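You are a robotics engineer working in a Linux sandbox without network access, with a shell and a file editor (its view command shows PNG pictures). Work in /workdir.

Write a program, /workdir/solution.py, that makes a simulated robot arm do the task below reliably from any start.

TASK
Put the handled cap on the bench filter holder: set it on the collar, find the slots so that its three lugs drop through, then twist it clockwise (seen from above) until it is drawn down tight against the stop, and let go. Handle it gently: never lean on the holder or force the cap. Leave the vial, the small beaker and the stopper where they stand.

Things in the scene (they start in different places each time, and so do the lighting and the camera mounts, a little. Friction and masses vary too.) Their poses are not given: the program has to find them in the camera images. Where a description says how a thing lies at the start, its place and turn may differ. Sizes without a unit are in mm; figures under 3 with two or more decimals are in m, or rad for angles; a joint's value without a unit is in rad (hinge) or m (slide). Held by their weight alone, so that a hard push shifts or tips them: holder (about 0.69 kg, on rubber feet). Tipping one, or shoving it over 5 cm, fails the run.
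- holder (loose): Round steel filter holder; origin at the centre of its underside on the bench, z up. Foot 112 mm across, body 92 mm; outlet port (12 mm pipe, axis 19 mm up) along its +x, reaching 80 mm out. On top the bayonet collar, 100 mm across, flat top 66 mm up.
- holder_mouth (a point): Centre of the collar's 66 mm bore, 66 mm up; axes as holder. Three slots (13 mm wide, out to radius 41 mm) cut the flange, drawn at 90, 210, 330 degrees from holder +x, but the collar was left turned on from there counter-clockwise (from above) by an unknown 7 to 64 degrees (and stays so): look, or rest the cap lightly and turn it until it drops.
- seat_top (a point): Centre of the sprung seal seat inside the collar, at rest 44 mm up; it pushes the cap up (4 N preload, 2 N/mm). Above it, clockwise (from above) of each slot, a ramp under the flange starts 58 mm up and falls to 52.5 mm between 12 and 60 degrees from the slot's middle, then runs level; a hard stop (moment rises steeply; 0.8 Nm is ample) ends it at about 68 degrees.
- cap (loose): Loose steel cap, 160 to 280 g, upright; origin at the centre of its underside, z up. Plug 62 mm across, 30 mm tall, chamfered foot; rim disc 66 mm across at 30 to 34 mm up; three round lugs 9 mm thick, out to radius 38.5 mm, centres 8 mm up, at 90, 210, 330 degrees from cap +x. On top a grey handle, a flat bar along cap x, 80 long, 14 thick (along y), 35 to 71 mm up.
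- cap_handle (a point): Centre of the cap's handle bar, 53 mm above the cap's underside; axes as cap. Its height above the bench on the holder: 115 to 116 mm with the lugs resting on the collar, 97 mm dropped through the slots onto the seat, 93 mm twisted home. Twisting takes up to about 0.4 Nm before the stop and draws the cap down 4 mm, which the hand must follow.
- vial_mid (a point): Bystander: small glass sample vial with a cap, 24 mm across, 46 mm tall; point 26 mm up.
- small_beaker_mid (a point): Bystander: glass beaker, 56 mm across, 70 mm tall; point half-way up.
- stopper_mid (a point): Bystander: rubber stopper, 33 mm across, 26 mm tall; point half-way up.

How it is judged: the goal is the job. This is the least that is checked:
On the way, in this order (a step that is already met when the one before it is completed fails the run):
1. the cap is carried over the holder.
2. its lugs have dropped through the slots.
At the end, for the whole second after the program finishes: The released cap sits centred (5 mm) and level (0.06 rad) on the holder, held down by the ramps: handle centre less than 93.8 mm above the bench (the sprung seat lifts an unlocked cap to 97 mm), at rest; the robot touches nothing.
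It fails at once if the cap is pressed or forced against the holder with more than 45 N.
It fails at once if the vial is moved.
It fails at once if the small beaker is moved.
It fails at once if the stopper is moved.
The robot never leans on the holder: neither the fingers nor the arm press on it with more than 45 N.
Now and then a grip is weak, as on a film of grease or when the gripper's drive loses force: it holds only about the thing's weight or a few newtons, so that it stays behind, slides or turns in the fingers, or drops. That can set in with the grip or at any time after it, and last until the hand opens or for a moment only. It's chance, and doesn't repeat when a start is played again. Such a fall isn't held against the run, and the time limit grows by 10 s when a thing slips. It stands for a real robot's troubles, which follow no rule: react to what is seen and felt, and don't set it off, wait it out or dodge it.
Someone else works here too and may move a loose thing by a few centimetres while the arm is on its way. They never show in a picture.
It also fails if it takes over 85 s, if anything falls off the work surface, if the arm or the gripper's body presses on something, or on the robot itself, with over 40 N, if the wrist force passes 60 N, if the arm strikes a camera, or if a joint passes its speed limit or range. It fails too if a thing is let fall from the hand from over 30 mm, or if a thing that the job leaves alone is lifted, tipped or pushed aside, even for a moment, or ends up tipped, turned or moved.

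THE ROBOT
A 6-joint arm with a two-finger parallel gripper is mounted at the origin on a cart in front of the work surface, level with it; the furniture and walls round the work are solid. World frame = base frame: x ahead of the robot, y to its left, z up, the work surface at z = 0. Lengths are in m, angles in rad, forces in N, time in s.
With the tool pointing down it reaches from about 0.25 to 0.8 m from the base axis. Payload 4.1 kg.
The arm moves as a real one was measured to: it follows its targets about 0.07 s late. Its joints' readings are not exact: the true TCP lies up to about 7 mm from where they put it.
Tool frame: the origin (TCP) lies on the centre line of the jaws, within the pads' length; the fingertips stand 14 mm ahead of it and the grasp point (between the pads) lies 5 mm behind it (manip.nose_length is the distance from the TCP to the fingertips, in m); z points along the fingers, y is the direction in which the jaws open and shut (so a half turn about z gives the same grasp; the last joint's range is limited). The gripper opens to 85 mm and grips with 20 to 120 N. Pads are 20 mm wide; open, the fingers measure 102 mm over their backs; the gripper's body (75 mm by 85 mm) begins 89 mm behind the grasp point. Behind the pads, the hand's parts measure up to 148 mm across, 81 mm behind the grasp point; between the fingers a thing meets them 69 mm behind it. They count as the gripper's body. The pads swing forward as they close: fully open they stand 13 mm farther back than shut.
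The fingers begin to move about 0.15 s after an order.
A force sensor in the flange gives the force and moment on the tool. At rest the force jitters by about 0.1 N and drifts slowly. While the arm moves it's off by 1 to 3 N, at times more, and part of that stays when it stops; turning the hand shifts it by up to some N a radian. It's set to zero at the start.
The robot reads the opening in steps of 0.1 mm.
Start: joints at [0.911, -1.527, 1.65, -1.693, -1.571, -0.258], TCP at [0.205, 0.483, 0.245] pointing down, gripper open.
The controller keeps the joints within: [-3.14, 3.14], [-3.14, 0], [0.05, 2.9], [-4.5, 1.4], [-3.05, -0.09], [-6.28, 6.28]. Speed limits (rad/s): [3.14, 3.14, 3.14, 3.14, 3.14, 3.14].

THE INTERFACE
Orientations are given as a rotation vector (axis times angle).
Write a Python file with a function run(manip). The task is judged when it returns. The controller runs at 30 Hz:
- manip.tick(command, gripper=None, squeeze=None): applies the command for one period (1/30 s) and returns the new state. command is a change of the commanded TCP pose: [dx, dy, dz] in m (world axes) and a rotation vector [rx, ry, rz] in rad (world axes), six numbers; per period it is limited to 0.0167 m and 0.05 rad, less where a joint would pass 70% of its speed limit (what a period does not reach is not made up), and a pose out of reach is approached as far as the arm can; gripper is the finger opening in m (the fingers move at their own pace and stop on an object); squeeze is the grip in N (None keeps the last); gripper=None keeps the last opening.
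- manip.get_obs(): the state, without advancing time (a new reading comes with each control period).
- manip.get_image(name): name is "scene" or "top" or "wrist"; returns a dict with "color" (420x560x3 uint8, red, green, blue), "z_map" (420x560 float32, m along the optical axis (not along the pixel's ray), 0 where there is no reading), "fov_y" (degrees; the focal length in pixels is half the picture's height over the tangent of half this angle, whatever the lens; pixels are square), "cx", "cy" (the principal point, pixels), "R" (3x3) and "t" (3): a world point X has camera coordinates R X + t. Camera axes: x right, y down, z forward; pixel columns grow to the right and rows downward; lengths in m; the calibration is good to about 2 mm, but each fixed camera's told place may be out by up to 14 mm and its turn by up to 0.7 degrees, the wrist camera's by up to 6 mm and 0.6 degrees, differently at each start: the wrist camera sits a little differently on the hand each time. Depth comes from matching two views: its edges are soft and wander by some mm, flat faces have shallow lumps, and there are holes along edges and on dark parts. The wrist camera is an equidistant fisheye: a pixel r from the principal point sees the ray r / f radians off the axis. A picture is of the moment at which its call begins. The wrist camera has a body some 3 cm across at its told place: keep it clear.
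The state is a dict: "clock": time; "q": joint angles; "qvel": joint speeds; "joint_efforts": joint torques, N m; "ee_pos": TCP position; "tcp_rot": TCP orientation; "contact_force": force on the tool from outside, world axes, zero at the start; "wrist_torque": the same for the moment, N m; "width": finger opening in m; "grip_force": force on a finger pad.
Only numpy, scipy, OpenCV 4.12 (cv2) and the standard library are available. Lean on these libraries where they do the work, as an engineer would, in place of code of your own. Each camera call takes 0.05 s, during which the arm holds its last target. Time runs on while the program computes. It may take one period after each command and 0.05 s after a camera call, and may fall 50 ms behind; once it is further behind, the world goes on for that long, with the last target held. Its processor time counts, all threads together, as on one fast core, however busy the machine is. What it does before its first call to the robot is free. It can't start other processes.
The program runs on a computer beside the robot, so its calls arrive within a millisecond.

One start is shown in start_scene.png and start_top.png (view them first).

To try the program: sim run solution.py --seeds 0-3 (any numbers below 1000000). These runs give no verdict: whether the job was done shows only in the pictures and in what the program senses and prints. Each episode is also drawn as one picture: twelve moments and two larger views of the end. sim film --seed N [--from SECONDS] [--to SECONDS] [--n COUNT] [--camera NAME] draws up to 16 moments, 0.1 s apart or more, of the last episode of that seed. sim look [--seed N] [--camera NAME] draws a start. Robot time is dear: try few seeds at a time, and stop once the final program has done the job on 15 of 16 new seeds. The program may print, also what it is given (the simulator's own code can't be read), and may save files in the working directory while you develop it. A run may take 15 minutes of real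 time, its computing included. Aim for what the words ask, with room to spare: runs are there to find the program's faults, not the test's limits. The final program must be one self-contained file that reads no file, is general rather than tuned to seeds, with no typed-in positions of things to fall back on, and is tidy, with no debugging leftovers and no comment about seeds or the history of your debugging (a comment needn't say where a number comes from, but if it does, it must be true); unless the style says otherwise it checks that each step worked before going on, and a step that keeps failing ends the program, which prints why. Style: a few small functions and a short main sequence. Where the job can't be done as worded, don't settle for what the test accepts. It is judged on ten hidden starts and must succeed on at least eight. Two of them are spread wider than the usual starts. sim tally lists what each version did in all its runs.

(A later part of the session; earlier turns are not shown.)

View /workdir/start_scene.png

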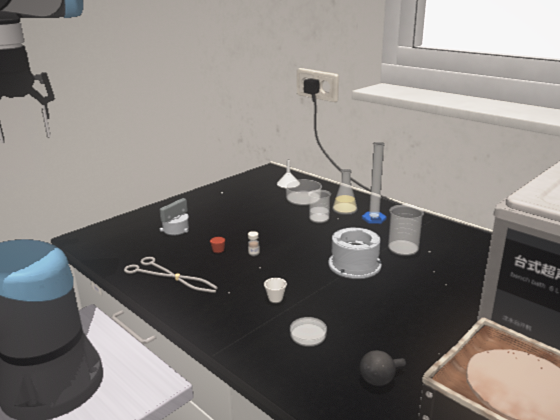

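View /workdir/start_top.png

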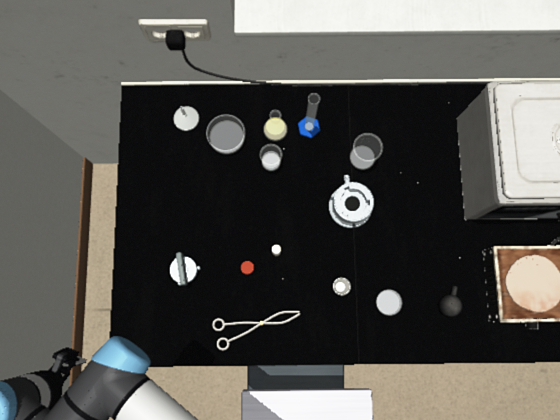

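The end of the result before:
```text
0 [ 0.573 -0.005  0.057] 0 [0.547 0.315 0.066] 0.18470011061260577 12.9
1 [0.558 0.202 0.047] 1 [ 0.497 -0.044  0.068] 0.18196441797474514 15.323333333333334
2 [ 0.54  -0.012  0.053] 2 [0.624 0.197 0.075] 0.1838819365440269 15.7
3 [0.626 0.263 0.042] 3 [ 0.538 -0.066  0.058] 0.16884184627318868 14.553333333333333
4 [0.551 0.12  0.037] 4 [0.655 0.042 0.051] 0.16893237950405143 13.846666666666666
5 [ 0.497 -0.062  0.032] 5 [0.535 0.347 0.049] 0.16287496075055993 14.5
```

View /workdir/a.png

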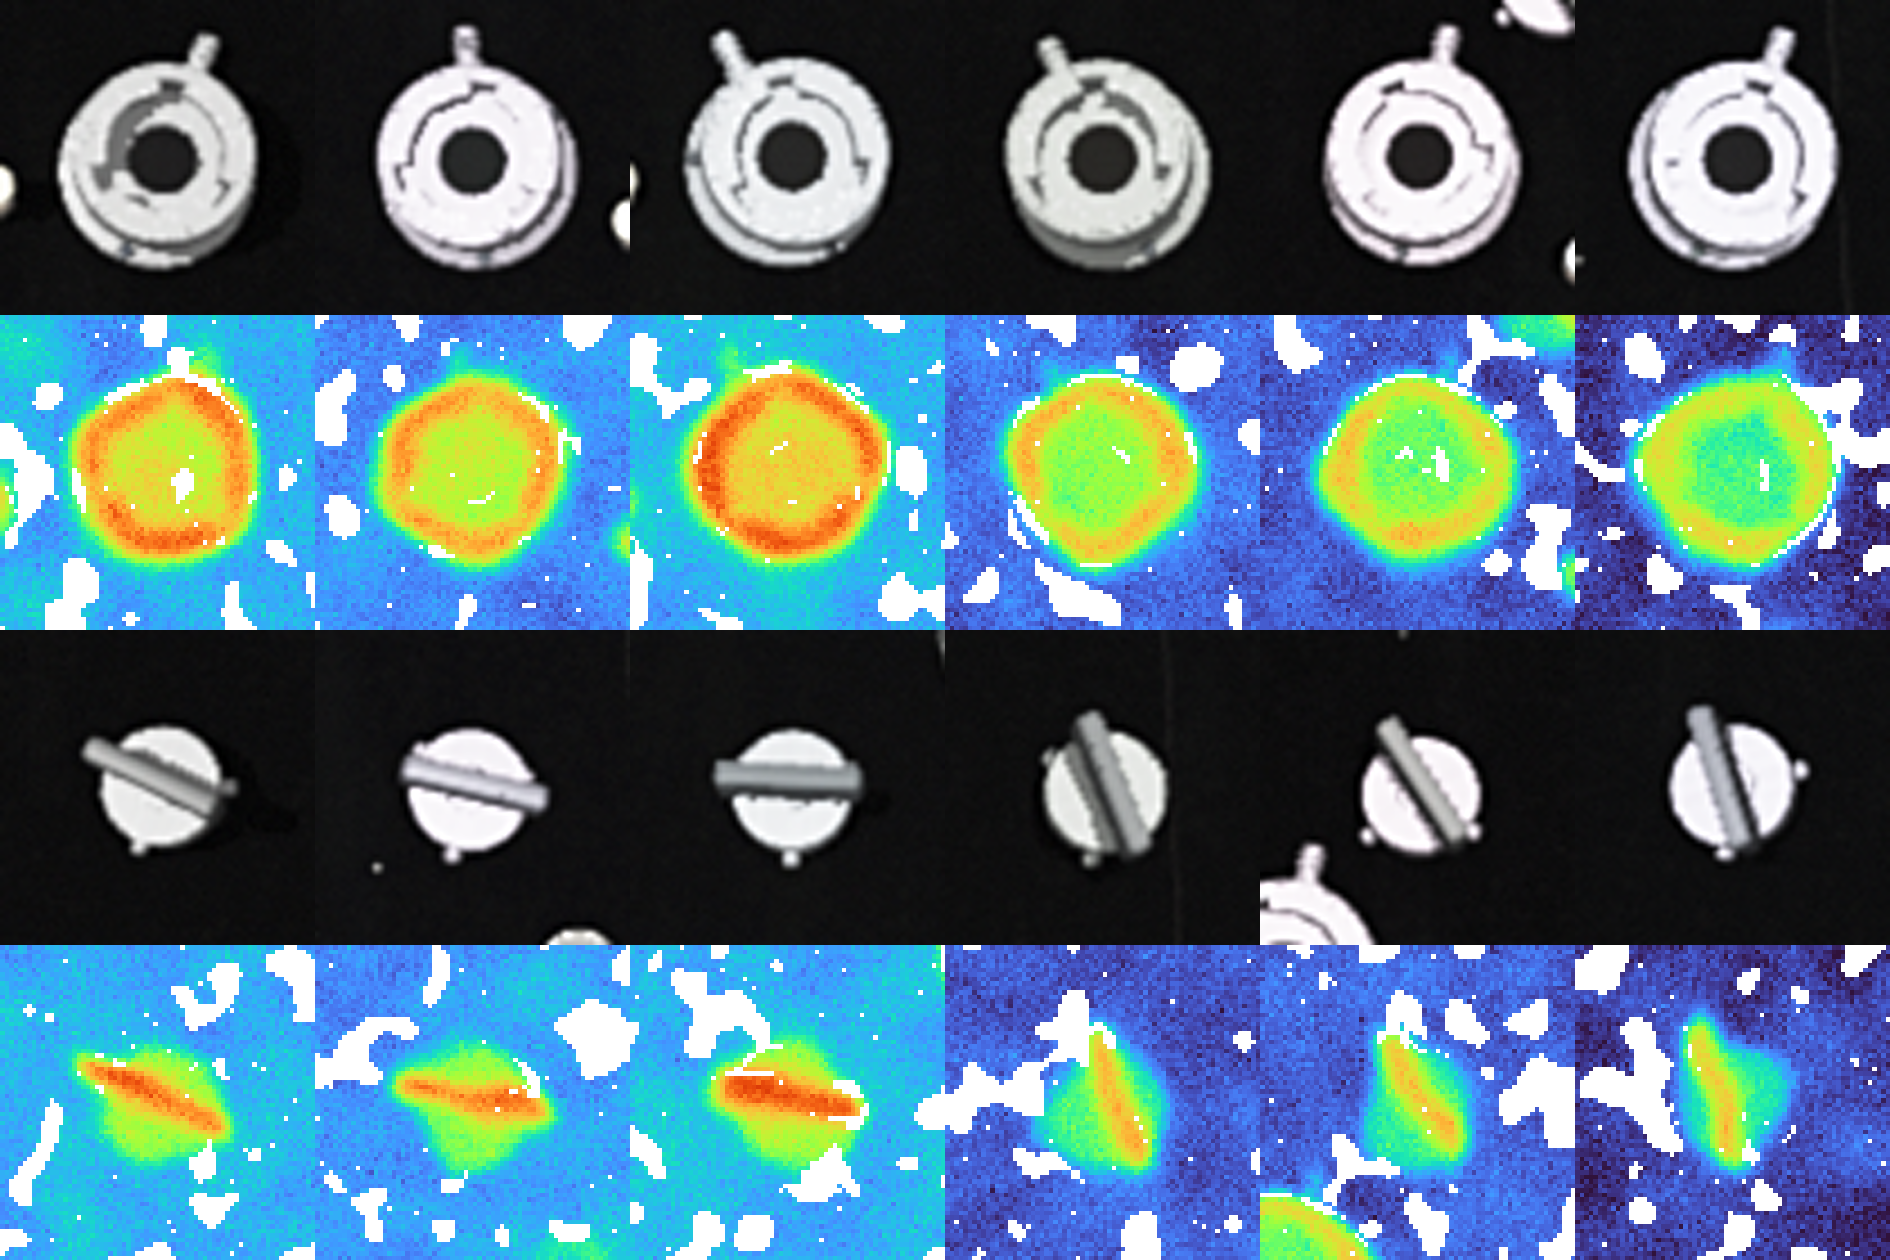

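```bash
cd /workdir; cat > base.py <<'E'
import numpy as np, cv2
from scipy import ndimage
from scipy.spatial.transform import Rotation
CELL=0.003
def cloud(i,fish=False):
    h,w=i['z_map'].shape; f=h/2/np.tan(np.radians(i['fov_y'])/2)
    u,v=np.meshgrid(np.arange(w)-i['cx'],np.arange(h)-i['cy']); x,y=u/f,v/f
    if fish:
        r=np.hypot(x,y)+1e-9; k=np.tan(r)/r; x,y=x*k,y*k
    z=i['z_map']; P=np.dstack([x*z,y*z,z]); return (P-i['t'])@i['R']
LO=np.array([0.2,-0.5]); SH=(217,350)
def height_map(img):
    P=cloud(img)[img['z_map']>0]
    c=np.floor((P[:,:2]-LO)/CELL).astype(int)
    k=((c>=0)&(c<SH)).all(1); P,c=P[k],c[k]
    A=np.c_[P[:,:2],np.ones(len(P))]
    near=np.abs(P[:,2])<0.03
    for tol in (0.012,0.006,0.005):
        pl=np.linalg.lstsq(A[near][::7],P[near,2][::7],rcond=None)[0]
        z=P[:,2]-A@pl; near=np.abs(z)<tol
    H=np.full(SH,-1,np.float32); np.maximum.at(H,(c[:,0],c[:,1]),z.astype('f4'))
    idx=ndimage.distance_transform_edt(H==-1,return_distances=False,return_indices=True)
    return np.clip(H[tuple(idx)],0,0.12)
def match(H,shape,reach,yaws):
    n=int(reach/CELL); x,y=np.mgrid[-n:n+1,-n:n+1]*CELL
    m=(np.hypot(x,y)<=reach).astype('f4'); best=[]
    for a in yaws:
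        T=cv2.GaussianBlur(shape(x*np.cos(a)+y*np.sin(a),y*np.cos(a)-x*np.sin(a)).astype('f4'),(0,0),1.2)
        e=cv2.matchTemplate(H,T,cv2.TM_SQDIFF,mask=m)/m.sum()
        best.append(e)
    E=np.array(best); k,i,j=np.unravel_index(E.argmin(),E.shape)
    e=E.min(0).copy(); e[max(0,i-12):i+12,max(0,j-12):j+12]=1
    return LO+(np.array([i,j])+n+.5)*CELL,yaws[k],np.sqrt(E.min()),np.sqrt(e.min())
def holder_shape(x,y):
    r=np.hypot(x,y); return np.select([r<.033,r<.052],[.044,.066])
def cap_shape(x,y):
    return np.select([(abs(x)<.041)&(abs(y)<.008),np.hypot(x,y)<.034],[.071,.034])
def coarse(img):
    H=height_map(img)
    return match(H,holder_shape,.06,[0]),match(H,cap_shape,.048,np.radians(np.arange(0,180,10)))
if __name__=='__main__':
    import pickle,time
    for s in range(6):
        d=pickle.load(open(f'data/s{s}.pkl','rb'));t=time.time();print(coarse(d['top']),time.time()-t)
E
python3 base.py
```

```text
((array([ 0.5765, -0.0095]), 0, np.float32(0.01012129), np.float32(0.029080588)), (array([0.5525, 0.3205]), np.float64(1.0471975511965976), np.float32(0.007653054), np.float32(0.014953168))) 0.22982501983642578
((array([0.5615, 0.2035]), 0, np.float32(0.00956133), np.float32(0.026850037)), (array([ 0.5015, -0.0485]), np.float64(1.3962634015954636), np.float32(0.008244033), np.float32(0.014874926))) 0.23639655113220215
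((array([ 0.5465, -0.0095]), 0, np.float32(0.009056105), np.float32(0.02919835)), (array([0.6305, 0.2005]), np.float64(1.3962634015954636), np.float32(0.009408895), np.float32(0.015171671))) 0.20997357368469238
((array([0.6305, 0.2665]), 0, np.float32(0.010341212), np.float32(0.027110158)), (array([ 0.5435, -0.0725]), np.float64(0.3490658503988659), np.float32(0.009235019), np.float32(0.014701112))) 0.23552799224853516
((array([0.5555, 0.1225]), 0, np.float32(0.009543625), np.float32(0.028422764)), (array([0.6635, 0.0415]), np.float64(0.5235987755982988), np.float32(0.008418965), np.float32(0.014604635))) 0.23834753036499023
((array([ 0.5015, -0.0635]), 0, np.float32(0.010111515), np.float32(0.030242164)), (array([0.5435, 0.3595]), np.float64(0.3490658503988659), np.float32(0.008335315), np.float32(0.014853215))) 0.23157405853271484
```

```bash
cd /workdir; (sed '/^if __name__/,$d' base.py; cat <<'E'
import pickle,os
def yaw_of(o):
    R=Rotation.from_rotvec(o['tcp_rot']).as_matrix(); return np.arctan2(R[1,0],R[0,0])
class Arm:
    def __init__(s,m):
        s.m=m;o=m.get_obs();s.p=np.r_[o['ee_pos'],yaw_of(o)]
    def go(s,t,g=None):
        d=np.array(t)-s.p; n=int(30*max(1.9*np.linalg.norm(d[:3])/.35,1.9*abs(d[3])/1.3,.4))
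        u=np.linspace(0,1,n+1);u=u**3*(10-15*u+6*u*u)
        for k in np.diff(u): s.m.tick([*(d[:3]*k),0,0,d[3]*k],gripper=g)
        s.p=np.array(t,float)
        for _ in range(8): o=s.m.tick([0]*6)
        print(round(o['clock'],2),(o['ee_pos']-s.p[:3]).round(5),round(yaw_of(o)-s.p[3],4),o['contact_force'].round(2),o['wrist_torque'].round(3),o['q'].round(2))
def run(m):
    h,c=coarse(m.get_image('top'));a=Arm(m);S=[]
    def snap(n): S.append((n,m.get_obs(),m.get_image('wrist')))
    def at(p,yaw,z,off): return [p[0]-off*np.cos(yaw),p[1]-off*np.sin(yaw),z,yaw]
    cy=c[1] if c[1]<2.4 else c[1]-np.pi
    a.go(at(c[0],cy,.2,.0),.05);snap('c')
    a.go(at(c[0],cy,.13,.06));snap('c')
    a.go(at(c[0],cy,.13,.0));snap('c')
    a.go(at(c[0],cy,.10,.0));snap('c')
    a.go(at(c[0],cy,.15,.0))
    a.go(at(h[0],cy,.15,.0));snap('h')
    a.go(at(h[0],cy,.13,.07));snap('h')
    a.go(at(h[0],cy-1.5,.13,.07));snap('h')
    a.go(at(h[0],cy-1.5,.13,.0));snap('h')
    n=len([f for f in os.listdir('data') if f.startswith('w')])
    pickle.dump((h,c,S),open(f'data/w{n}.pkl','wb'))
E
) > ex1.py; sim run ex1.py --seeds 3-4; python3 -c "
import pickle,cv2,numpy as np
im=[s[2]['color'][...,::-1] for n in (0,1) for s in pickle.load(open(f'data/w{n}.pkl','rb'))[2]]
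cv2.imwrite('a.png',np.vstack([np.hstack(im[i:i+4]) for i in range(0,16,4)]))"
```

View /workdir/a.png

```text
seed 3: ran (13.67 s, 0.16 s of it while the program computed)
  peaks (forces smoothed over 0.04 s; joint_speed as a share of its limit): {'wrist_N': 2.67, 'joint_speed': 0.45}; upsets: ['cap was moved 25 mm at 2.2 s']
  printed:
    3.77 [ 0.e+00 -1.e-05 -1.e-05] -0.0 [-0.76 -0.11 -1.01] [0.006 0.036 0.007] [-0.36 -1.55  1.79 -1.81 -1.57 -1.75]
    4.59 [-1.e-05 -2.e-05 -3.e-05] -0.0001 [-0.96 -0.61  0.28] [0.007 0.03  0.012] [-0.48 -1.5   1.93 -2.   -1.57 -1.87]
    5.31 [-1.e-05  4.e-05 -1.e-05] 0.0001 [ 0.08 -0.43 -1.06] [ 0.004  0.013 -0.009] [-0.36 -1.5   1.92 -2.   -1.57 -1.75]
    6.03 [-0.e+00  0.e+00 -3.e-05] 0.0 [-0.01 -0.35 -0.47] [0.004 0.019 0.004] [-0.36 -1.46  1.97 -2.08 -1.57 -1.75]
    6.74 [0.e+00 0.e+00 2.e-05] -0.0 [-0.28  0.24 -0.35] [ 0.026  0.032 -0.004] [-0.36 -1.52  1.89 -1.94 -1.57 -1.75]
    8.41 [-0.e+00 -1.e-05 -1.e-05] -0.0 [-0.24 -1.46 -1.43] [-0.021  0.027 -0.012] [ 0.13 -1.3   1.64 -1.9  -1.57 -1.27]
    9.12 [ 0.e+00 -4.e-05 -1.e-05] -0.0001 [-0.21  0.35 -0.85] [ 0.     0.008 -0.006] [ 0.01 -1.36  1.76 -1.97 -1.57 -1.39]
    11.61 [-1.e-05  0.e+00 -0.e+00] 0.0 [ 0.14 -2.11 -1.44] [-0.021  0.03  -0.018] [ 0.16 -1.43  1.84 -1.99 -1.57  0.26]
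    12.32 [ 1.e-05 -2.e-05 -5.e-05] -0.0 [ 0.35 -1.79 -1.44] [-0.001  0.023 -0.015] [ 0.13 -1.29  1.67 -1.95 -1.57  0.23]
seed 4: ran (13.23 s, 0.15 s of it while the program computed)
  peaks (forces smoothed over 0.04 s; joint_speed as a share of its limit): {'wrist_N': 2.66, 'joint_speed': 0.47}
  printed:
    2.43 [ 0.e+00 -1.e-05 -2.e-05] -0.0 [-0.65  3.32  0.56] [ 0.125  0.035 -0.025] [ 0.38 -1.21  1.38 -1.74 -1.57  0.03]
    3.25 [-0.e+00 -0.e+00  1.e-05] -0.0 [-0.28  2.7   0.83] [ 0.078  0.02  -0.018] [ 0.38 -1.3   1.68 -1.96 -1.57  0.03]
    3.97 [ 2.e-05 -1.e-05 -4.e-05] -0.0 [-0.28  3.29  0.18] [ 0.105  0.012 -0.019] [ 0.38 -1.17  1.5  -1.91 -1.57  0.03]
    4.68 [-0.e+00 -0.e+00 -2.e-05] -0.0 [ 0.46  2.8  -0.08] [ 0.095  0.001 -0.014] [ 0.38 -1.14  1.55 -1.98 -1.57  0.03]
    5.4 [ 1.e-05 -1.e-05  1.e-05] -0.0 [0.59 2.92 0.03] [ 0.098 -0.009 -0.013] [ 0.38 -1.18  1.47 -1.86 -1.57  0.03]
    7.97 [ 0.e+00 -1.e-05  0.e+00] -0.0 [ 0.75  3.37 -0.9 ] [ 0.126 -0.011 -0.015] [-0.4  -1.52  1.89 -1.94 -1.57 -0.75]
    8.68 [-1.e-05 -4.e-05  3.e-05] -0.0001 [0.82 2.81 0.14] [ 0.111 -0.014 -0.006] [-0.51 -1.65  2.07 -2.   -1.57 -0.86]
    11.17 [ 0.e+00 -0.e+00 -1.e-05] -0.0 [3.09 4.83 0.38] [ 0.183 -0.083 -0.065] [-0.29 -1.58  2.01 -2.   -1.57  0.86]
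    11.88 [-0.e+00 -4.e-05 -3.e-05] -0.0001 [3.93 5.63 0.05] [ 0.203 -0.113 -0.085] [-0.4  -1.5   1.92 -2.   -1.57  0.75]
seed 3 drawn, picture: /workdir/pics/film_8_3.png
seed 4 drawn, picture: /workdir/pics/film_8_4.png
2 run
```

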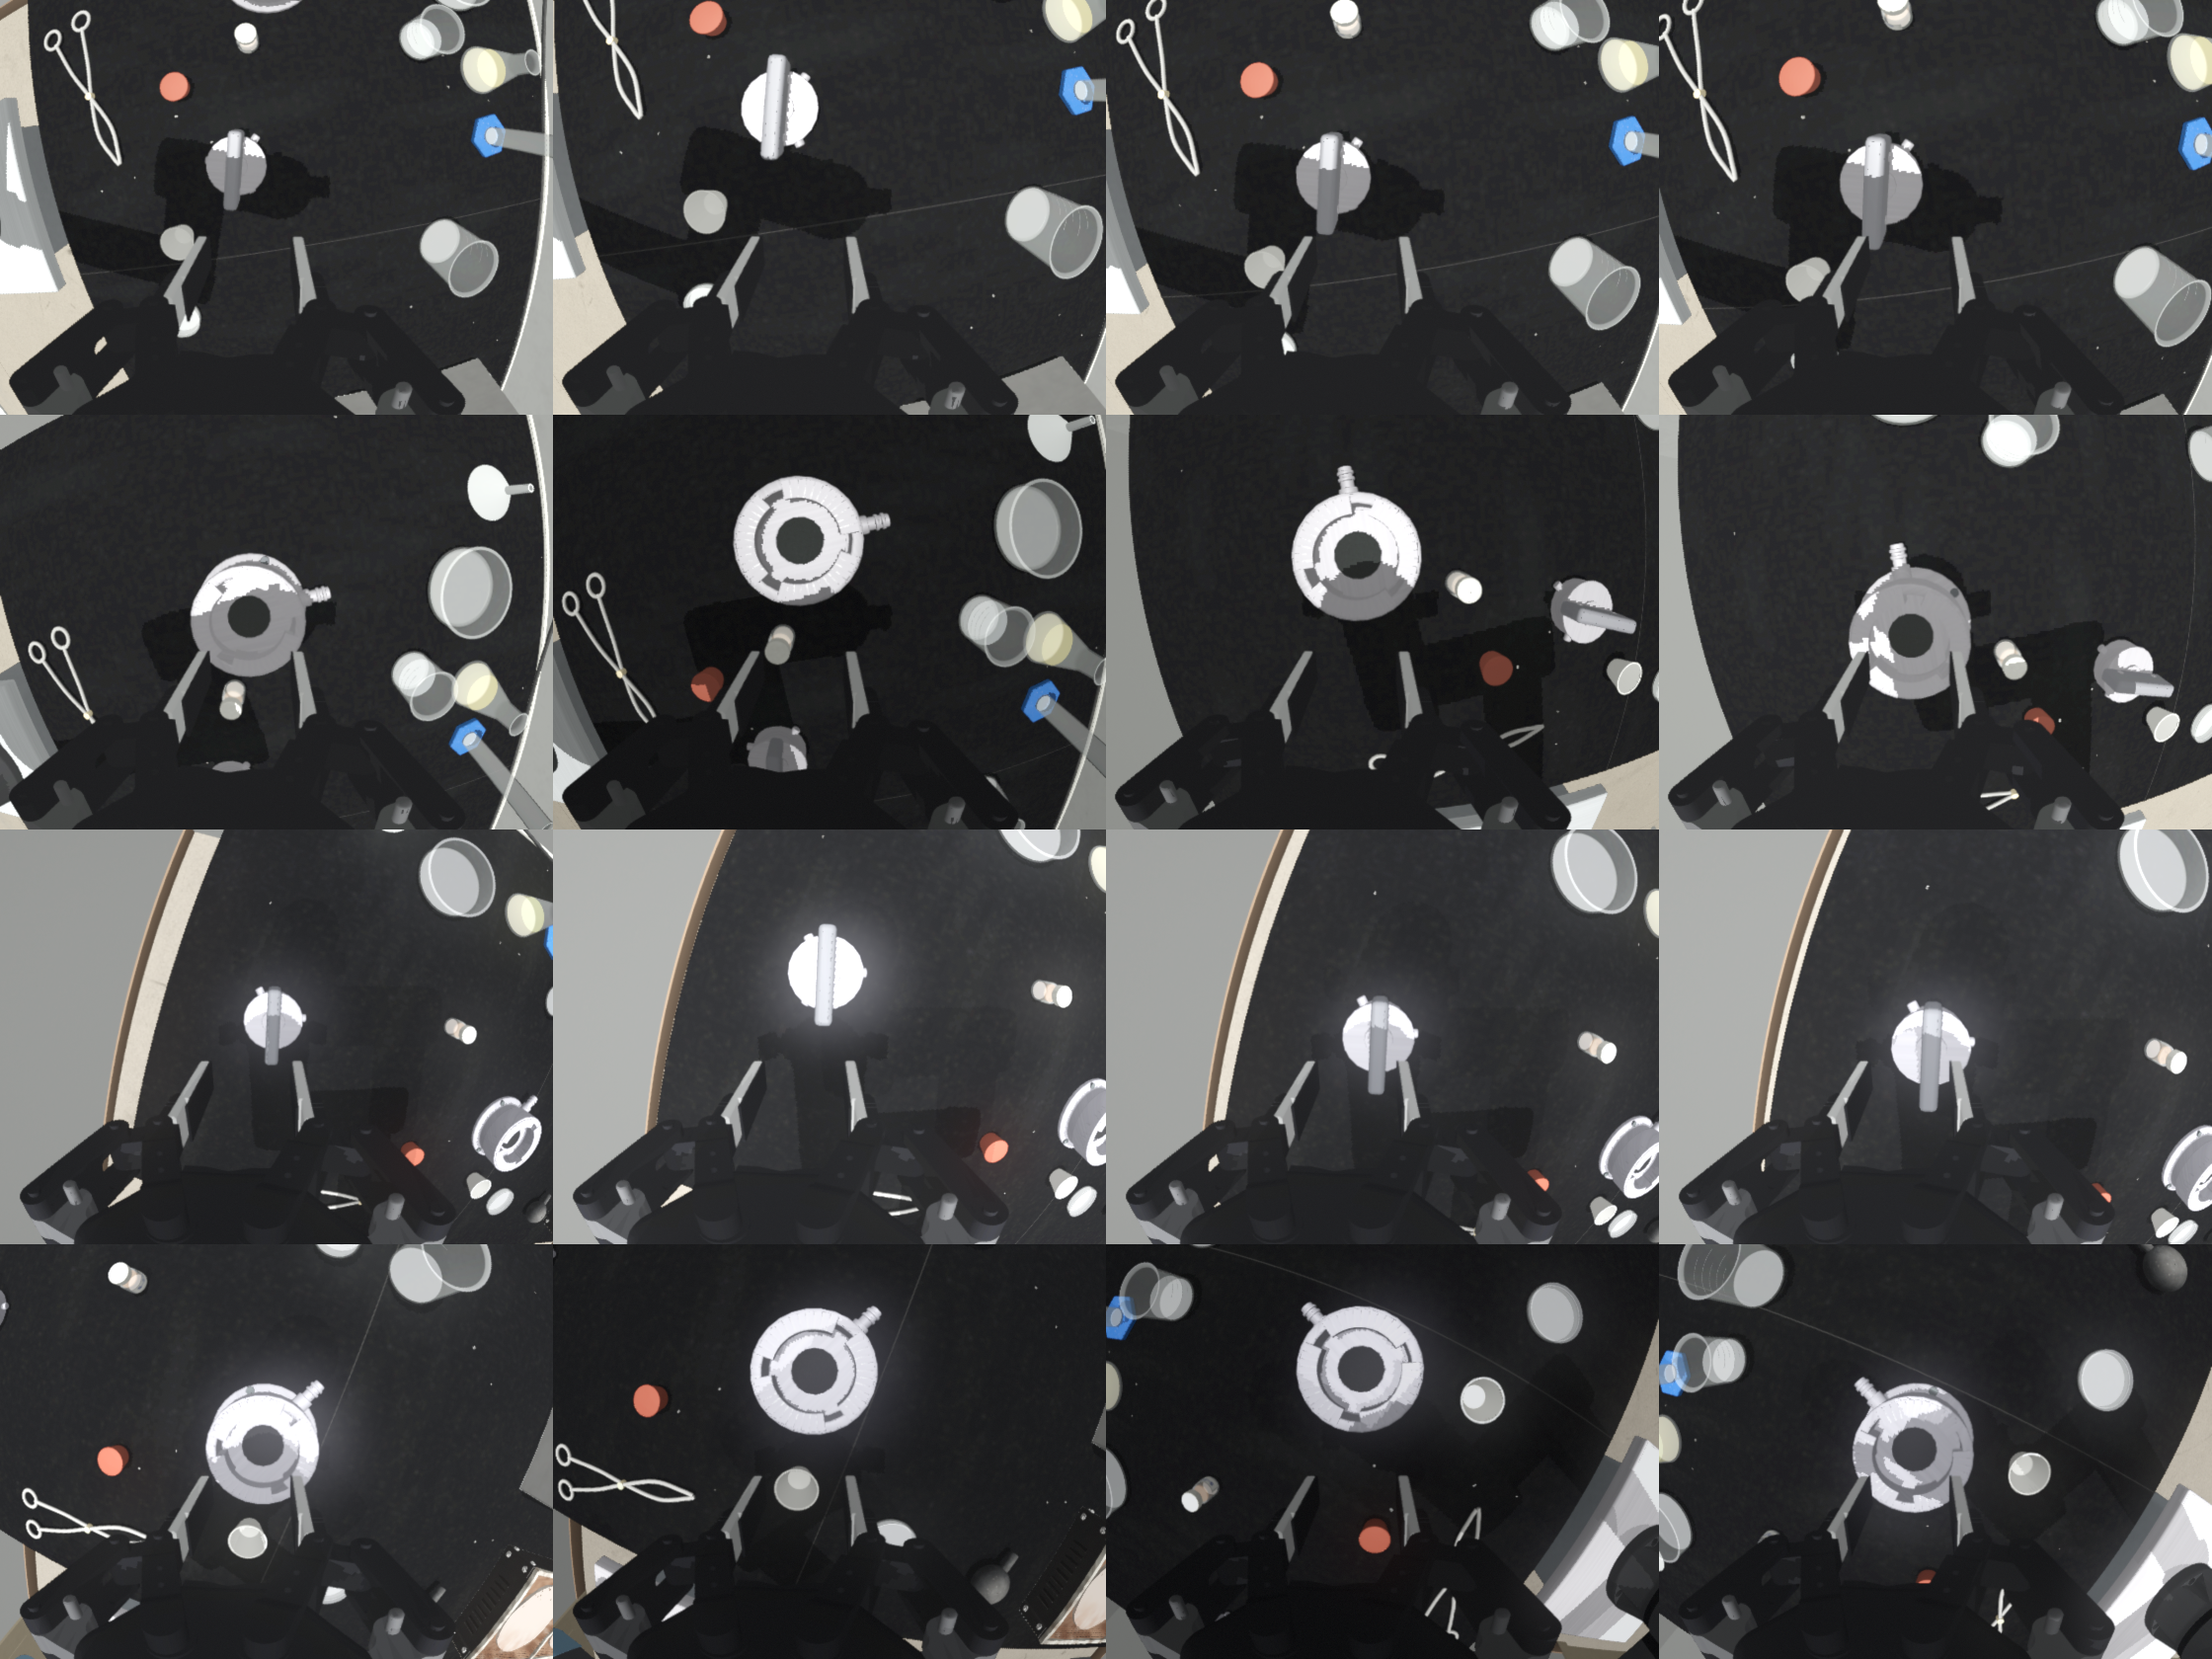

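```bash
cd /workdir; cat > v3.py <<'E'
from base import *
import pickle
rows=[]
for n in (0,1):
    h,c,S=pickle.load(open(f'data/w{n}.pkl','rb'));r=[];q=[]
    for k,(u,v) in ((1,(240,130)),(3,(250,190)),(5,(255,125)),(6,(255,135))):
        _,o,i=S[k];P=cloud(i,True)
        hz=cv2.applyColorMap(np.clip((P[...,2]+.02)/.12*255,0,255).astype('u1'),cv2.COLORMAP_TURBO); hz[i['z_map']==0]=255
        r.append(cv2.resize(i['color'][v-85:v+85,u-85:u+85,::-1],None,fx=3,fy=3,interpolation=cv2.INTER_CUBIC))
        q.append(cv2.resize(hz[v-85:v+85,u-85:u+85],None,fx=3,fy=3,interpolation=0))
    for _,o,i in S:
        P=cloud(i,True)[:300,80:480][i['z_map'][:300,80:480]>0];Rt=Rotation.from_rotvec(o['tcp_rot']).as_matrix();Q=(P-o['ee_pos'])@Rt
        A=np.c_[Q[:,:2],np.ones(len(P))];near=abs(P[:,2])<.02
        for t in (.008,.004,.003): pl=np.linalg.lstsq(A[near],P[near,2],rcond=None)[0];e=P[:,2]-A@pl;near=abs(e)<t
        print(n,pl.round(4),e[near].std().round(4),((-i['R'].T@i['t']-o['ee_pos'])@Rt).round(4))
    rows+=[np.hstack(r),np.hstack(q)]
cv2.imwrite('a.png',np.vstack(rows))
E
python3 v3.py
```

View /workdir/a.png

```text
0 [-0.0042 -0.0171 -0.0027] 0.0009 [ 0.0818  0.0167 -0.1733]
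0 [-0.003  -0.0172 -0.0027] 0.0008 [ 0.0818  0.0167 -0.1733]
0 [-0.0045 -0.0171 -0.0027] 0.0008 [ 0.0818  0.0167 -0.1733]
0 [-0.0045 -0.017  -0.0027] 0.0007 [ 0.0818  0.0167 -0.1733]
0 [-0.0108 -0.0139 -0.003 ] 0.0009 [ 0.0818  0.0167 -0.1733]
0 [-0.0089 -0.0151 -0.0029] 0.0008 [ 0.0818  0.0167 -0.1733]
0 [-0.0134  0.0021 -0.0029] 0.0008 [ 0.0818  0.0167 -0.1733]
0 [-0.0134  0.0019 -0.0031] 0.0008 [ 0.0818  0.0167 -0.1733]
1 [-0.0137  0.0029 -0.0106] 0.0009 [ 0.0818  0.0167 -0.1733]
1 [-0.0146  0.002  -0.0103] 0.0008 [ 0.0818  0.0167 -0.1733]
1 [-0.0144  0.0022 -0.0106] 0.0008 [ 0.0818  0.0167 -0.1733]
1 [-0.0146  0.002  -0.0106] 0.0008 [ 0.0818  0.0167 -0.1733]
1 [-0.0146 -0.0074 -0.0099] 0.0008 [ 0.0818  0.0167 -0.1733]
1 [-0.0143 -0.009  -0.0095] 0.0008 [ 0.0818  0.0167 -0.1733]
1 [-0.0081  0.0094 -0.0097] 0.0008 [ 0.0818  0.0167 -0.1733]
1 [-0.0092  0.0088 -0.0099] 0.0008 [ 0.0818  0.0167 -0.1733]
```

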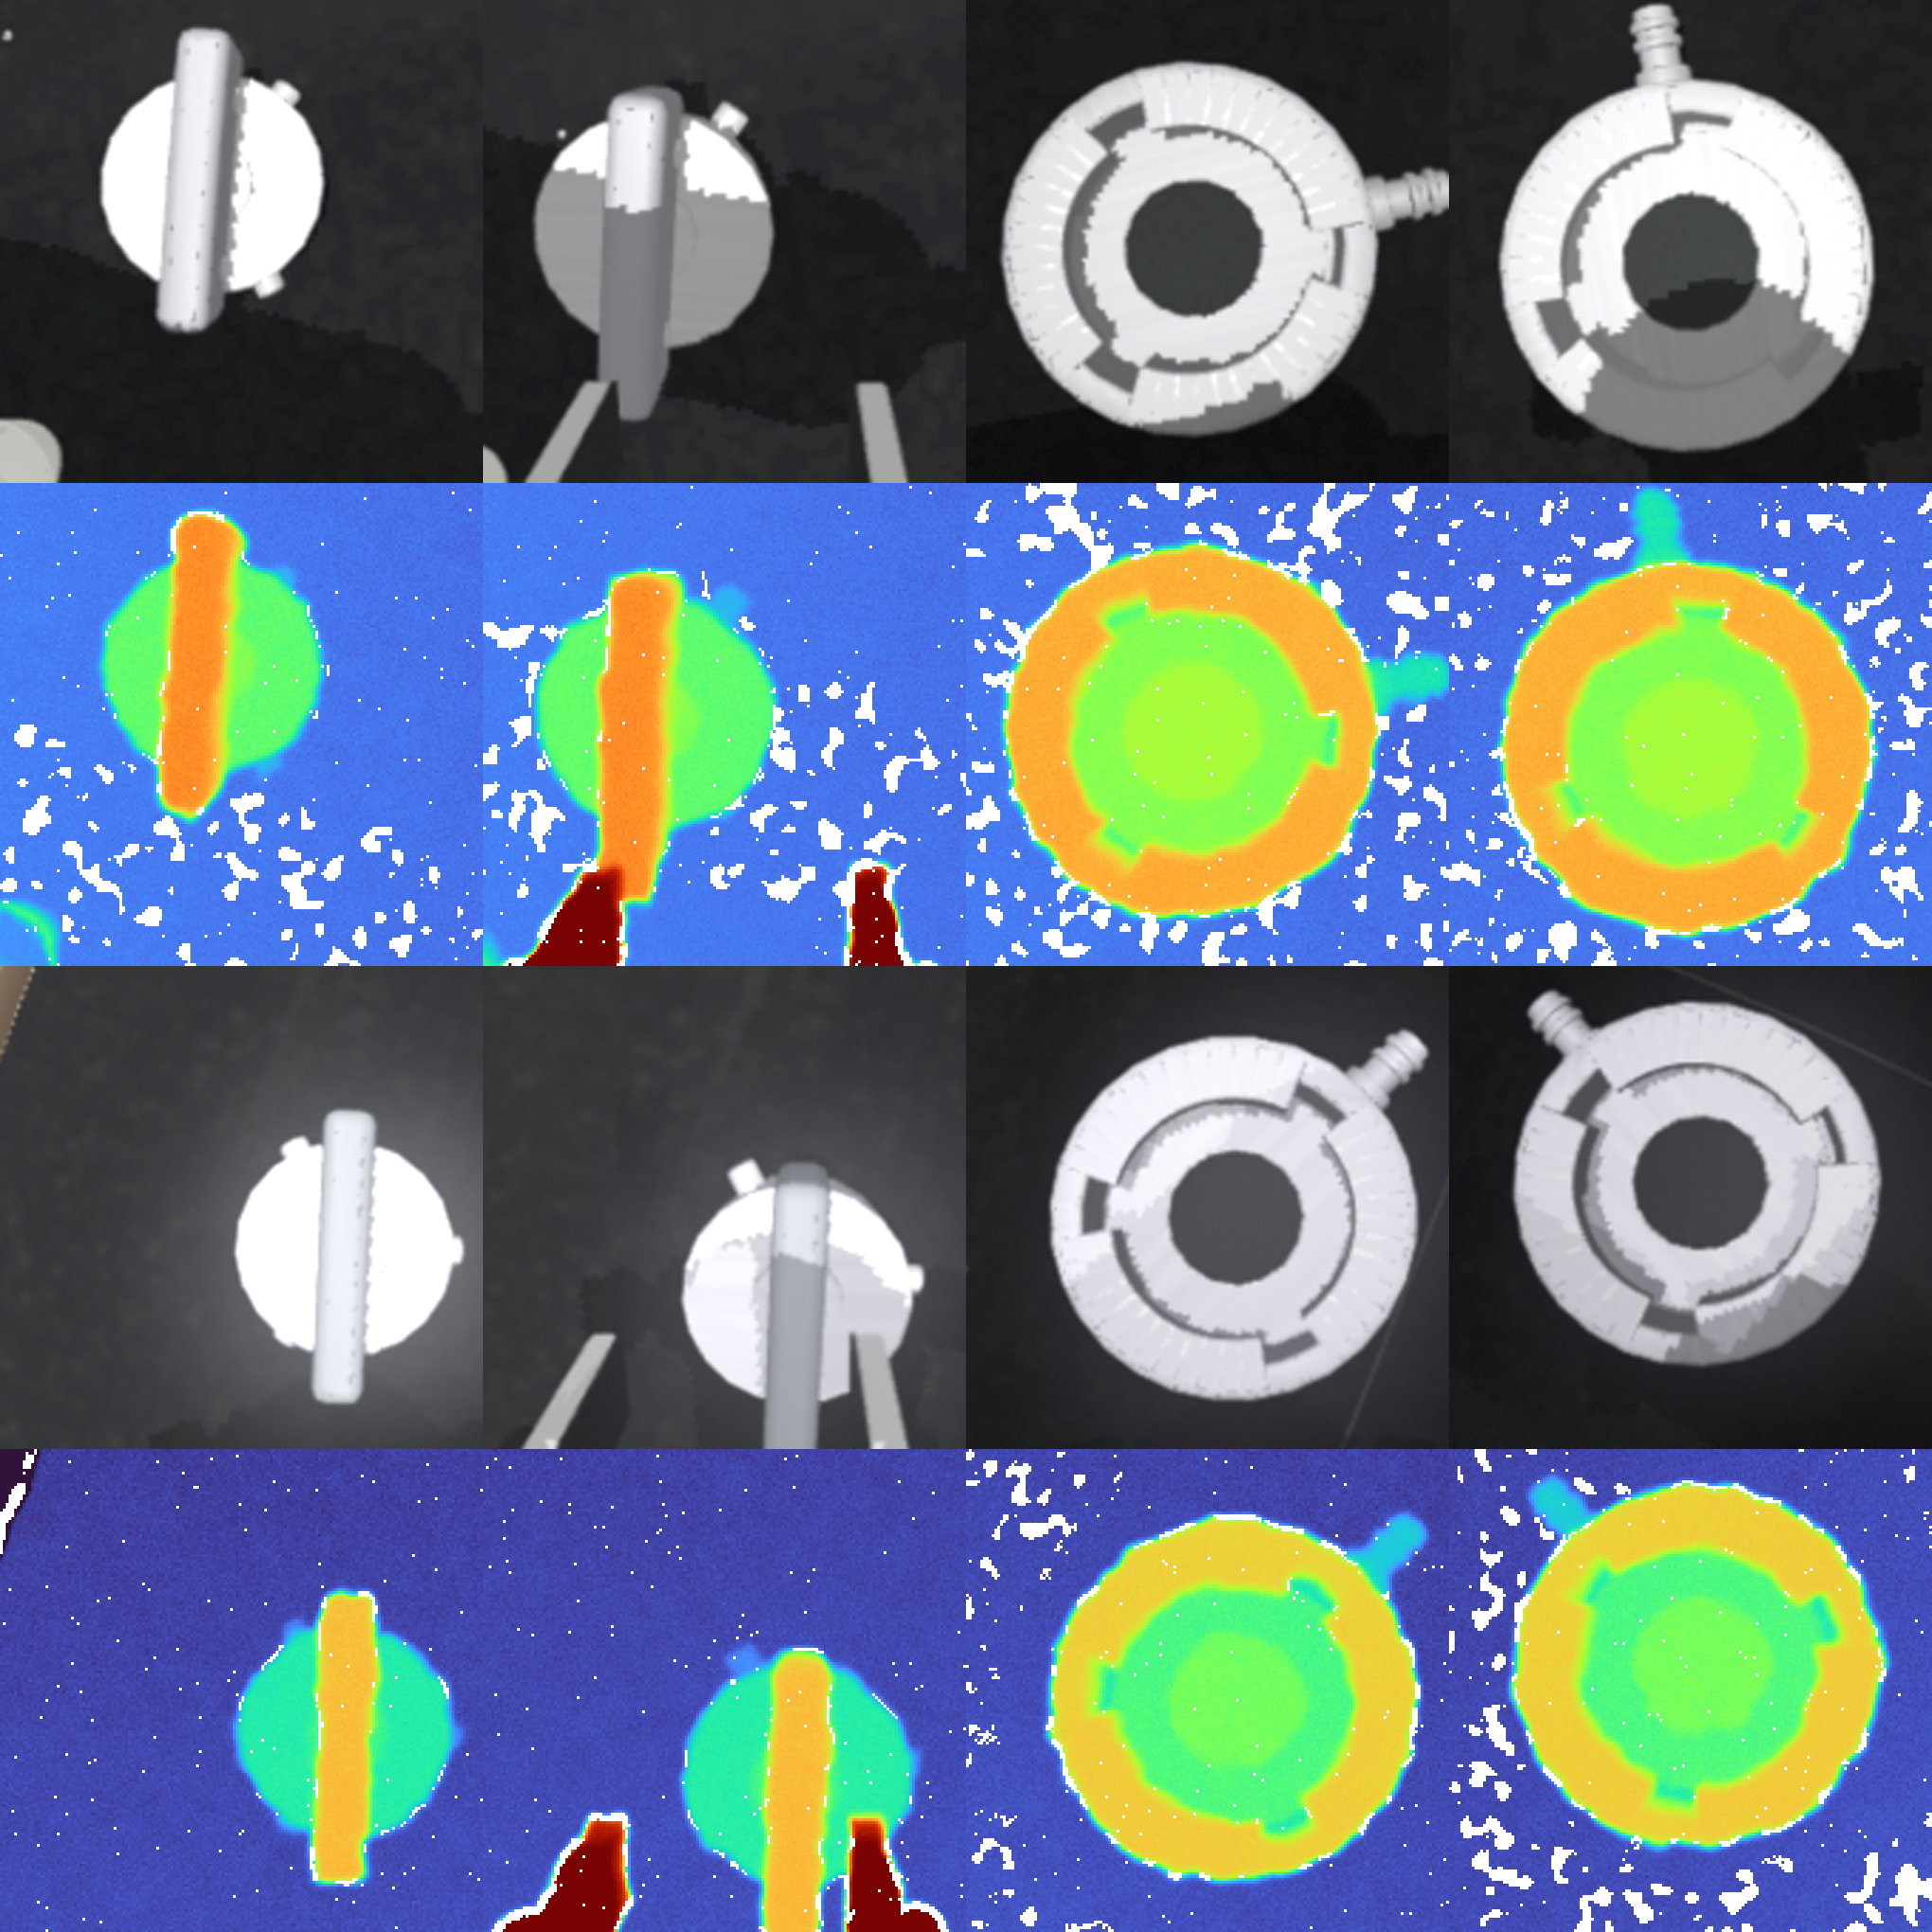

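```bash
cd /workdir; cat > per.py <<'E'
from collections import namedtuple

import cv2
import numpy as np
from scipy import ndimage
from scipy.optimize import least_squares
from scipy.spatial.transform import Rotation
from scipy.special import expit

COLLAR_Z, SEAT_Z = 0.066, 0.044          # heights on the holder
DISC_Z, BAR_Z = 0.034, 0.071             # heights on the cap
CELL = 0.003                             # grid of the height maps
THIRD = 2 * np.pi / 3

# Places in the plane are complex numbers x + iy, so that a turn is a product.
View = namedtuple("View", "points eye slope floor")
Pose = namedtuple("Pose", "xy z yaw")


class Setback(Exception):
    """A step did not work."""


def flat(v):
    return v[..., 0] + 1j * v[..., 1]


def wrap(angle, period=2 * np.pi):
    return (angle + period / 2) % period - period / 2


def fit_plane(points, tolerances):
    """Slope (complex) and height at the origin of the plane that most points lie near."""
    design = np.c_[points[:, :2], np.ones(len(points))]
    plane = np.array([0, 0, np.median(points[:, 2])])
    for tolerance in tolerances:
        near = abs(points[:, 2] - design @ plane) < tolerance
        plane = np.linalg.lstsq(design[near], points[near, 2], rcond=None)[0]
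    return flat(plane), plane[2]


def levelling(slope):
    """The rotation that makes a plane of this slope level."""
    return Rotation.from_rotvec([-slope.imag, slope.real, 0])


def make_view(image, pivot, shift=0j, fisheye=False):
    """A picture's points, turned about the pivot until the bench is the plane z = 0."""
    row, col = np.nonzero(image["z_map"])
    focal = image["z_map"].shape[0] / 2 / np.tan(np.radians(image["fov_y"]) / 2)
    ray = np.c_[col - image["cx"], row - image["cy"]] / focal
    if fisheye:
        angle = np.maximum(np.hypot(*ray.T), 1e-9)
        ray *= (np.tan(angle) / angle)[:, None]
    points = np.c_[ray, np.ones(len(ray))] * image["z_map"][row, col, None]
    points = (np.r_[points, [[0, 0, 0]]] - image["t"]) @ image["R"] - pivot
    bench = points[::11]
    bench = bench[(abs(bench[:, 2] + pivot[2]) < 0.03) & (abs(flat(bench)) < (0.25 if fisheye else 0.5))]
    slope, height = fit_plane(bench, (0.012, 0.006, 0.004, 0.003))
    points = points @ levelling(slope).as_matrix().T + [pivot[0] + shift.real, pivot[1] + shift.imag, -height]
    return View(points[:-1], points[-1], slope, pivot[2] + height)


def collar_outline(p):
    """Signed distance to the edge of the collar's top, with a slot along +x."""
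    nearest = abs(p) * np.exp(1j * wrap(np.angle(p), THIRD))
    slot = np.maximum(abs(nearest.imag) - 0.0065, nearest.real - 0.041)
    return np.maximum(np.maximum(abs(p) - 0.050, 0.033 - abs(p)), -slot)


def disc_outline(p):
    return abs(p) - 0.033


def bar_outline(p):
    return np.maximum(abs(p.real) - 0.040, abs(p.imag) - 0.007)


def holder_heights(p):
    return np.select([abs(p) < 0.033, abs(p) < 0.052, abs(p) < 0.060], [SEAT_Z, COLLAR_Z, 0], np.nan)


def cap_heights(p, z=0):
    return np.select([bar_outline(p) < 0.001, disc_outline(p) < 0.001, (abs(p) < 0.048) & (z == 0)],
                     [z + BAR_Z, z + DISC_Z, 0], np.nan)


def search(view, centre, reach, heights, yaws):
    """Best match of a shape in the view's height map: (rms misfit, place, yaw)."""
    half, n = int(reach / CELL) + 20, 20
    cell = np.rint((view.points[:, :2] - [centre.real, centre.imag]) / CELL).astype(int) + half
    inside = ((cell >= 0) & (cell <= 2 * half)).all(axis=1) & (view.points[:, 2] < 0.15)
    grid = np.full((2 * half + 1,) * 2, -1, np.float32)
    np.maximum.at(grid, tuple(cell[inside].T), view.points[inside, 2].astype(np.float32))
    nearest = ndimage.distance_transform_edt(grid == -1, return_distances=False, return_indices=True)
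    grid = np.maximum(grid[tuple(nearest)], 0)
    p = flat(np.dstack(np.mgrid[-n:n + 1, -n:n + 1])) * CELL
    misfit = []
    for yaw in yaws:
        shape = heights(p * np.exp(-1j * yaw)).astype(np.float32)
        mask = np.isfinite(shape).astype(np.float32)
        shape = cv2.GaussianBlur(np.nan_to_num(shape), (0, 0), 1) / np.maximum(cv2.GaussianBlur(mask, (0, 0), 1), 1e-6)
        misfit.append(cv2.matchTemplate(grid, shape, cv2.TM_SQDIFF, mask=mask) / mask.sum())
    k, i, j = np.unravel_index(np.argmin(misfit), np.shape(misfit))
    return np.sqrt(misfit[k][i, j]), centre + complex(i + n - half, j + n - half) * CELL, yaws[k]


def face_samples(view, outline, xy, z, yaw, band):
    """Finds the flat face near height z. Returns its height and slope and, for the sight lines that pass
    near its outline unhindered, where they cross its plane and whether they end there."""
    points = view.points[abs(flat(view.points) - xy) < 0.09]
    local = (flat(points) - xy) * np.exp(-1j * yaw)
    on_face = points[(outline(local) < -0.002) & (abs(points[:, 2] - z) < 0.012)]
    if len(on_face) < 100:
        raise Setback("a face is not where it should be")
    slope, z = fit_plane(on_face - [xy.real, xy.imag, 0], (0.008, 0.003, 0.002))
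    above = points[:, 2] - z - ((flat(points) - xy) * np.conj(slope)).real
    cross = flat(points + (view.eye - points) * (-above / (view.eye[2] - points[:, 2]))[:, None])
    keep = (above < 0.003) & (abs(outline((cross - xy) * np.exp(-1j * yaw))) < band)
    return z, slope, cross[keep], above[keep] > -0.004


def fit_outlines(faces, xy, yaw):
    """Place and yaw at which the outlines best divide the sight lines that end on them from those that pass."""
    def misfit(v):
        local = lambda p: (p - xy - flat(v) / 1000) * np.exp(-1j * (yaw + v[2] / 30))
        return np.concatenate([expit(grow - outline(local(cross)) * 1000) - hit
                               for (outline, cross, hit), grow in zip(faces, v[3:])])
    fit = least_squares(misfit, np.zeros(3 + len(faces)), method="lm", ftol=1e-4)
    return xy + flat(fit.x) / 1000, yaw + fit.x[2] / 30, np.mean(abs(fit.fun) > 0.8)
E
cat > t1.py <<'E'
from per import *
import pickle,time
def fit_holder(view,xy):
    z,s,cross,hit=face_samples(view,collar_outline,xy,COLLAR_Z,0,.012)
    yaws=np.radians(np.arange(0,120,5))
    c,h=cross[::3],hit[::3]
    yaw=min(yaws,key=lambda a:np.sum((collar_outline((c-xy)*np.exp(-1j*a))<0)!=h))
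    z,s,cross,hit=face_samples(view,collar_outline,xy,z,yaw,.006)
    return fit_outlines([(collar_outline,cross,hit)],xy,yaw),z,s
def fit_cap(view,xy,z,yaw):
    zd,s,*d=face_samples(view,disc_outline,xy,z+DISC_Z,yaw,.006)
    zb,_,*b=face_samples(view,bar_outline,xy,zd+BAR_Z-DISC_Z,yaw,.008)
    xy,yaw,bad=fit_outlines([(disc_outline,*d),(bar_outline,*b)],xy,yaw)
    P=view.points[abs(view.points[:,2]-(zd-DISC_Z)-.011)<.005]; p=(flat(P)-xy)*np.exp(-1j*yaw)
    cnt=[(abs(p-.036*np.exp(1j*np.radians(a)))<.004).sum() for a in (90,210,330,270,30,150)]
    return (xy,yaw,bad),zd,s,zb,cnt
if __name__=='__main__':
  for n in (0,1):
    h,c,S=pickle.load(open(f'data/w{n}.pkl','rb'))
    for k,o,i in S:
        t=time.process_time();v=make_view(i,o['ee_pos'],fisheye=True);t1=time.process_time()
        if k=='h':
            e,xy,_=search(v,flat(h[0]),.06,holder_heights,[0]);t2=time.process_time();r=fit_holder(v,xy)
        else:
            e,xy,y=search(v,flat(c[0]),.06,cap_heights,np.radians(np.arange(0,180,10)));t2=time.process_time();r=fit_cap(v,xy,0,y)
        print(k,round(float(e),4),np.round(xy*1e3,1),np.round(r[0][0]*1e3,1),np.degrees(r[0][1]).round(1),r[0][2].round(3),[np.round(x,4).tolist() for x in r[1:]],np.round(v.slope,4),round(v.floor,4),np.round([t1-t,t2-t1,time.process_time()-t2],2))
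E
python3 t1.py
```

```text
c 0.009 (483.5-15.5j) (486.6-12.1j) 75.1 0.005 [0.0339, (0.0053+0.0111j), 0.0704, [7, 8, 27, 6, 9, 0]] (-0.0175-0.0014j) -0.0027 [0.07 0.12 0.07]
c 0.011 (486.5-9.5j) (487.1-11.8j) 74.7 0.003 [0.0339, (0.0053-0.0059j), 0.0706, [5, 34, 29, 2, 4, 5]] (-0.0173+0.0002j) -0.0027 [0.11 0.11 0.08]
c 0.0235 (486.5-6.5j) (486.5-11.6j) 74.8 0.002 [0.034, (0.0007-0.0047j), 0.0705, [7, 7, 49, 0, 6, 1]] (-0.0176-0.0013j) -0.0027 [0.1  0.11 0.08]
c 0.0264 (492.5+14.5j) (486-12.1j) 75.4 0.0 [0.0337, (0.0001-0.0257j), 0.0705, [4, 5, 73, 2, 4, 0]] (-0.0175-0.0015j) -0.0027 [0.09 0.11 0.13]
h 0.0251 (555.5+212.5j) (556.3+213.6j) 107.6 0.02 [0.0661, (-0.0014+0.0005j)] (-0.0157-0.0077j) -0.0031 [0.08 0.05 0.16]
h 0.0141 (555.5+212.5j) (557+212.5j) 106.7 0.013 [0.0661, (0.0011-0.0019j)] (-0.0169-0.0061j) -0.003 [0.07 0.05 0.16]
h 0.016 (555.5+209.5j) (555.3+210.5j) 107.3 0.016 [0.0661, (-0.0004+0.0002j)] (-0.0136-0.0008j) -0.0028 [0.07 0.05 0.16]
h 0.0327 (555.5+212.5j) (556.2+211j) 106.9 0.011 [0.0662, (-0.0033+0.0029j)] (-0.0135-0.0005j) -0.0031 [0.09 0.05 0.16]
c 0.0083 (546.5+347.5j) (549.5+347.4j) 16.6 0.002 [0.0338, (0.0017-0.0057j), 0.0703, [4, 1, 0, 15, 25, 1]] (-0.0131-0.0069j) -0.0105 [0.11 0.11 0.09]
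c 0.0079 (549.5+347.5j) (548.5+346.6j) 17.7 0.003 [0.034, (-0.0023-0.0033j), 0.0706, [8, 7, 8, 18, 25, 7]] (-0.0132-0.0069j) -0.0103 [0.09 0.1  0.08]
c 0.0319 (552.5+335.5j) (548.8+347.5j) 15.7 0.002 [0.034, (-0.0166+0.0125j), 0.069, [5, 0, 0, 15, 38, 2]] (-0.0129-0.007j) -0.0106 [0.08 0.11 0.1 ]
c 0.0321 (597.5+374.5j) (549+348.7j) 14.2 0.004 [0.0294, (-0.0753-0.3524j), 0.069, [15, 0, 1, 6, 40, 0]] (-0.0131-0.0067j) -0.0106 [0.11 0.11 0.22]
h 0.0267 (507.5-69.5j) (508.3-69.7j) 103.5 0.022 [0.0661, (0.0001+0.0023j)] (-0.016+0.0019j) -0.0099 [0.09 0.05 0.13]
h 0.014 (507.5-69.5j) (507.6-70.1j) 103.2 0.011 [0.0661, (0.0002-0.0011j)] (-0.0162+0.0034j) -0.0096 [0.08 0.05 0.16]
h 0.0143 (504.5-69.5j) (505.2-71.1j) 103.9 0.011 [0.0661, (-0.0013+0.0004j)] (-0.0119+0.0035j) -0.0097 [0.09 0.05 0.15]
h 0.0314 (504.5-69.5j) (506.1-71.6j) 103.2 0.01 [0.0662, (0.0028+0.0004j)] (-0.0118+0.0048j) -0.0099 [0.08 0.05 0.16]
```

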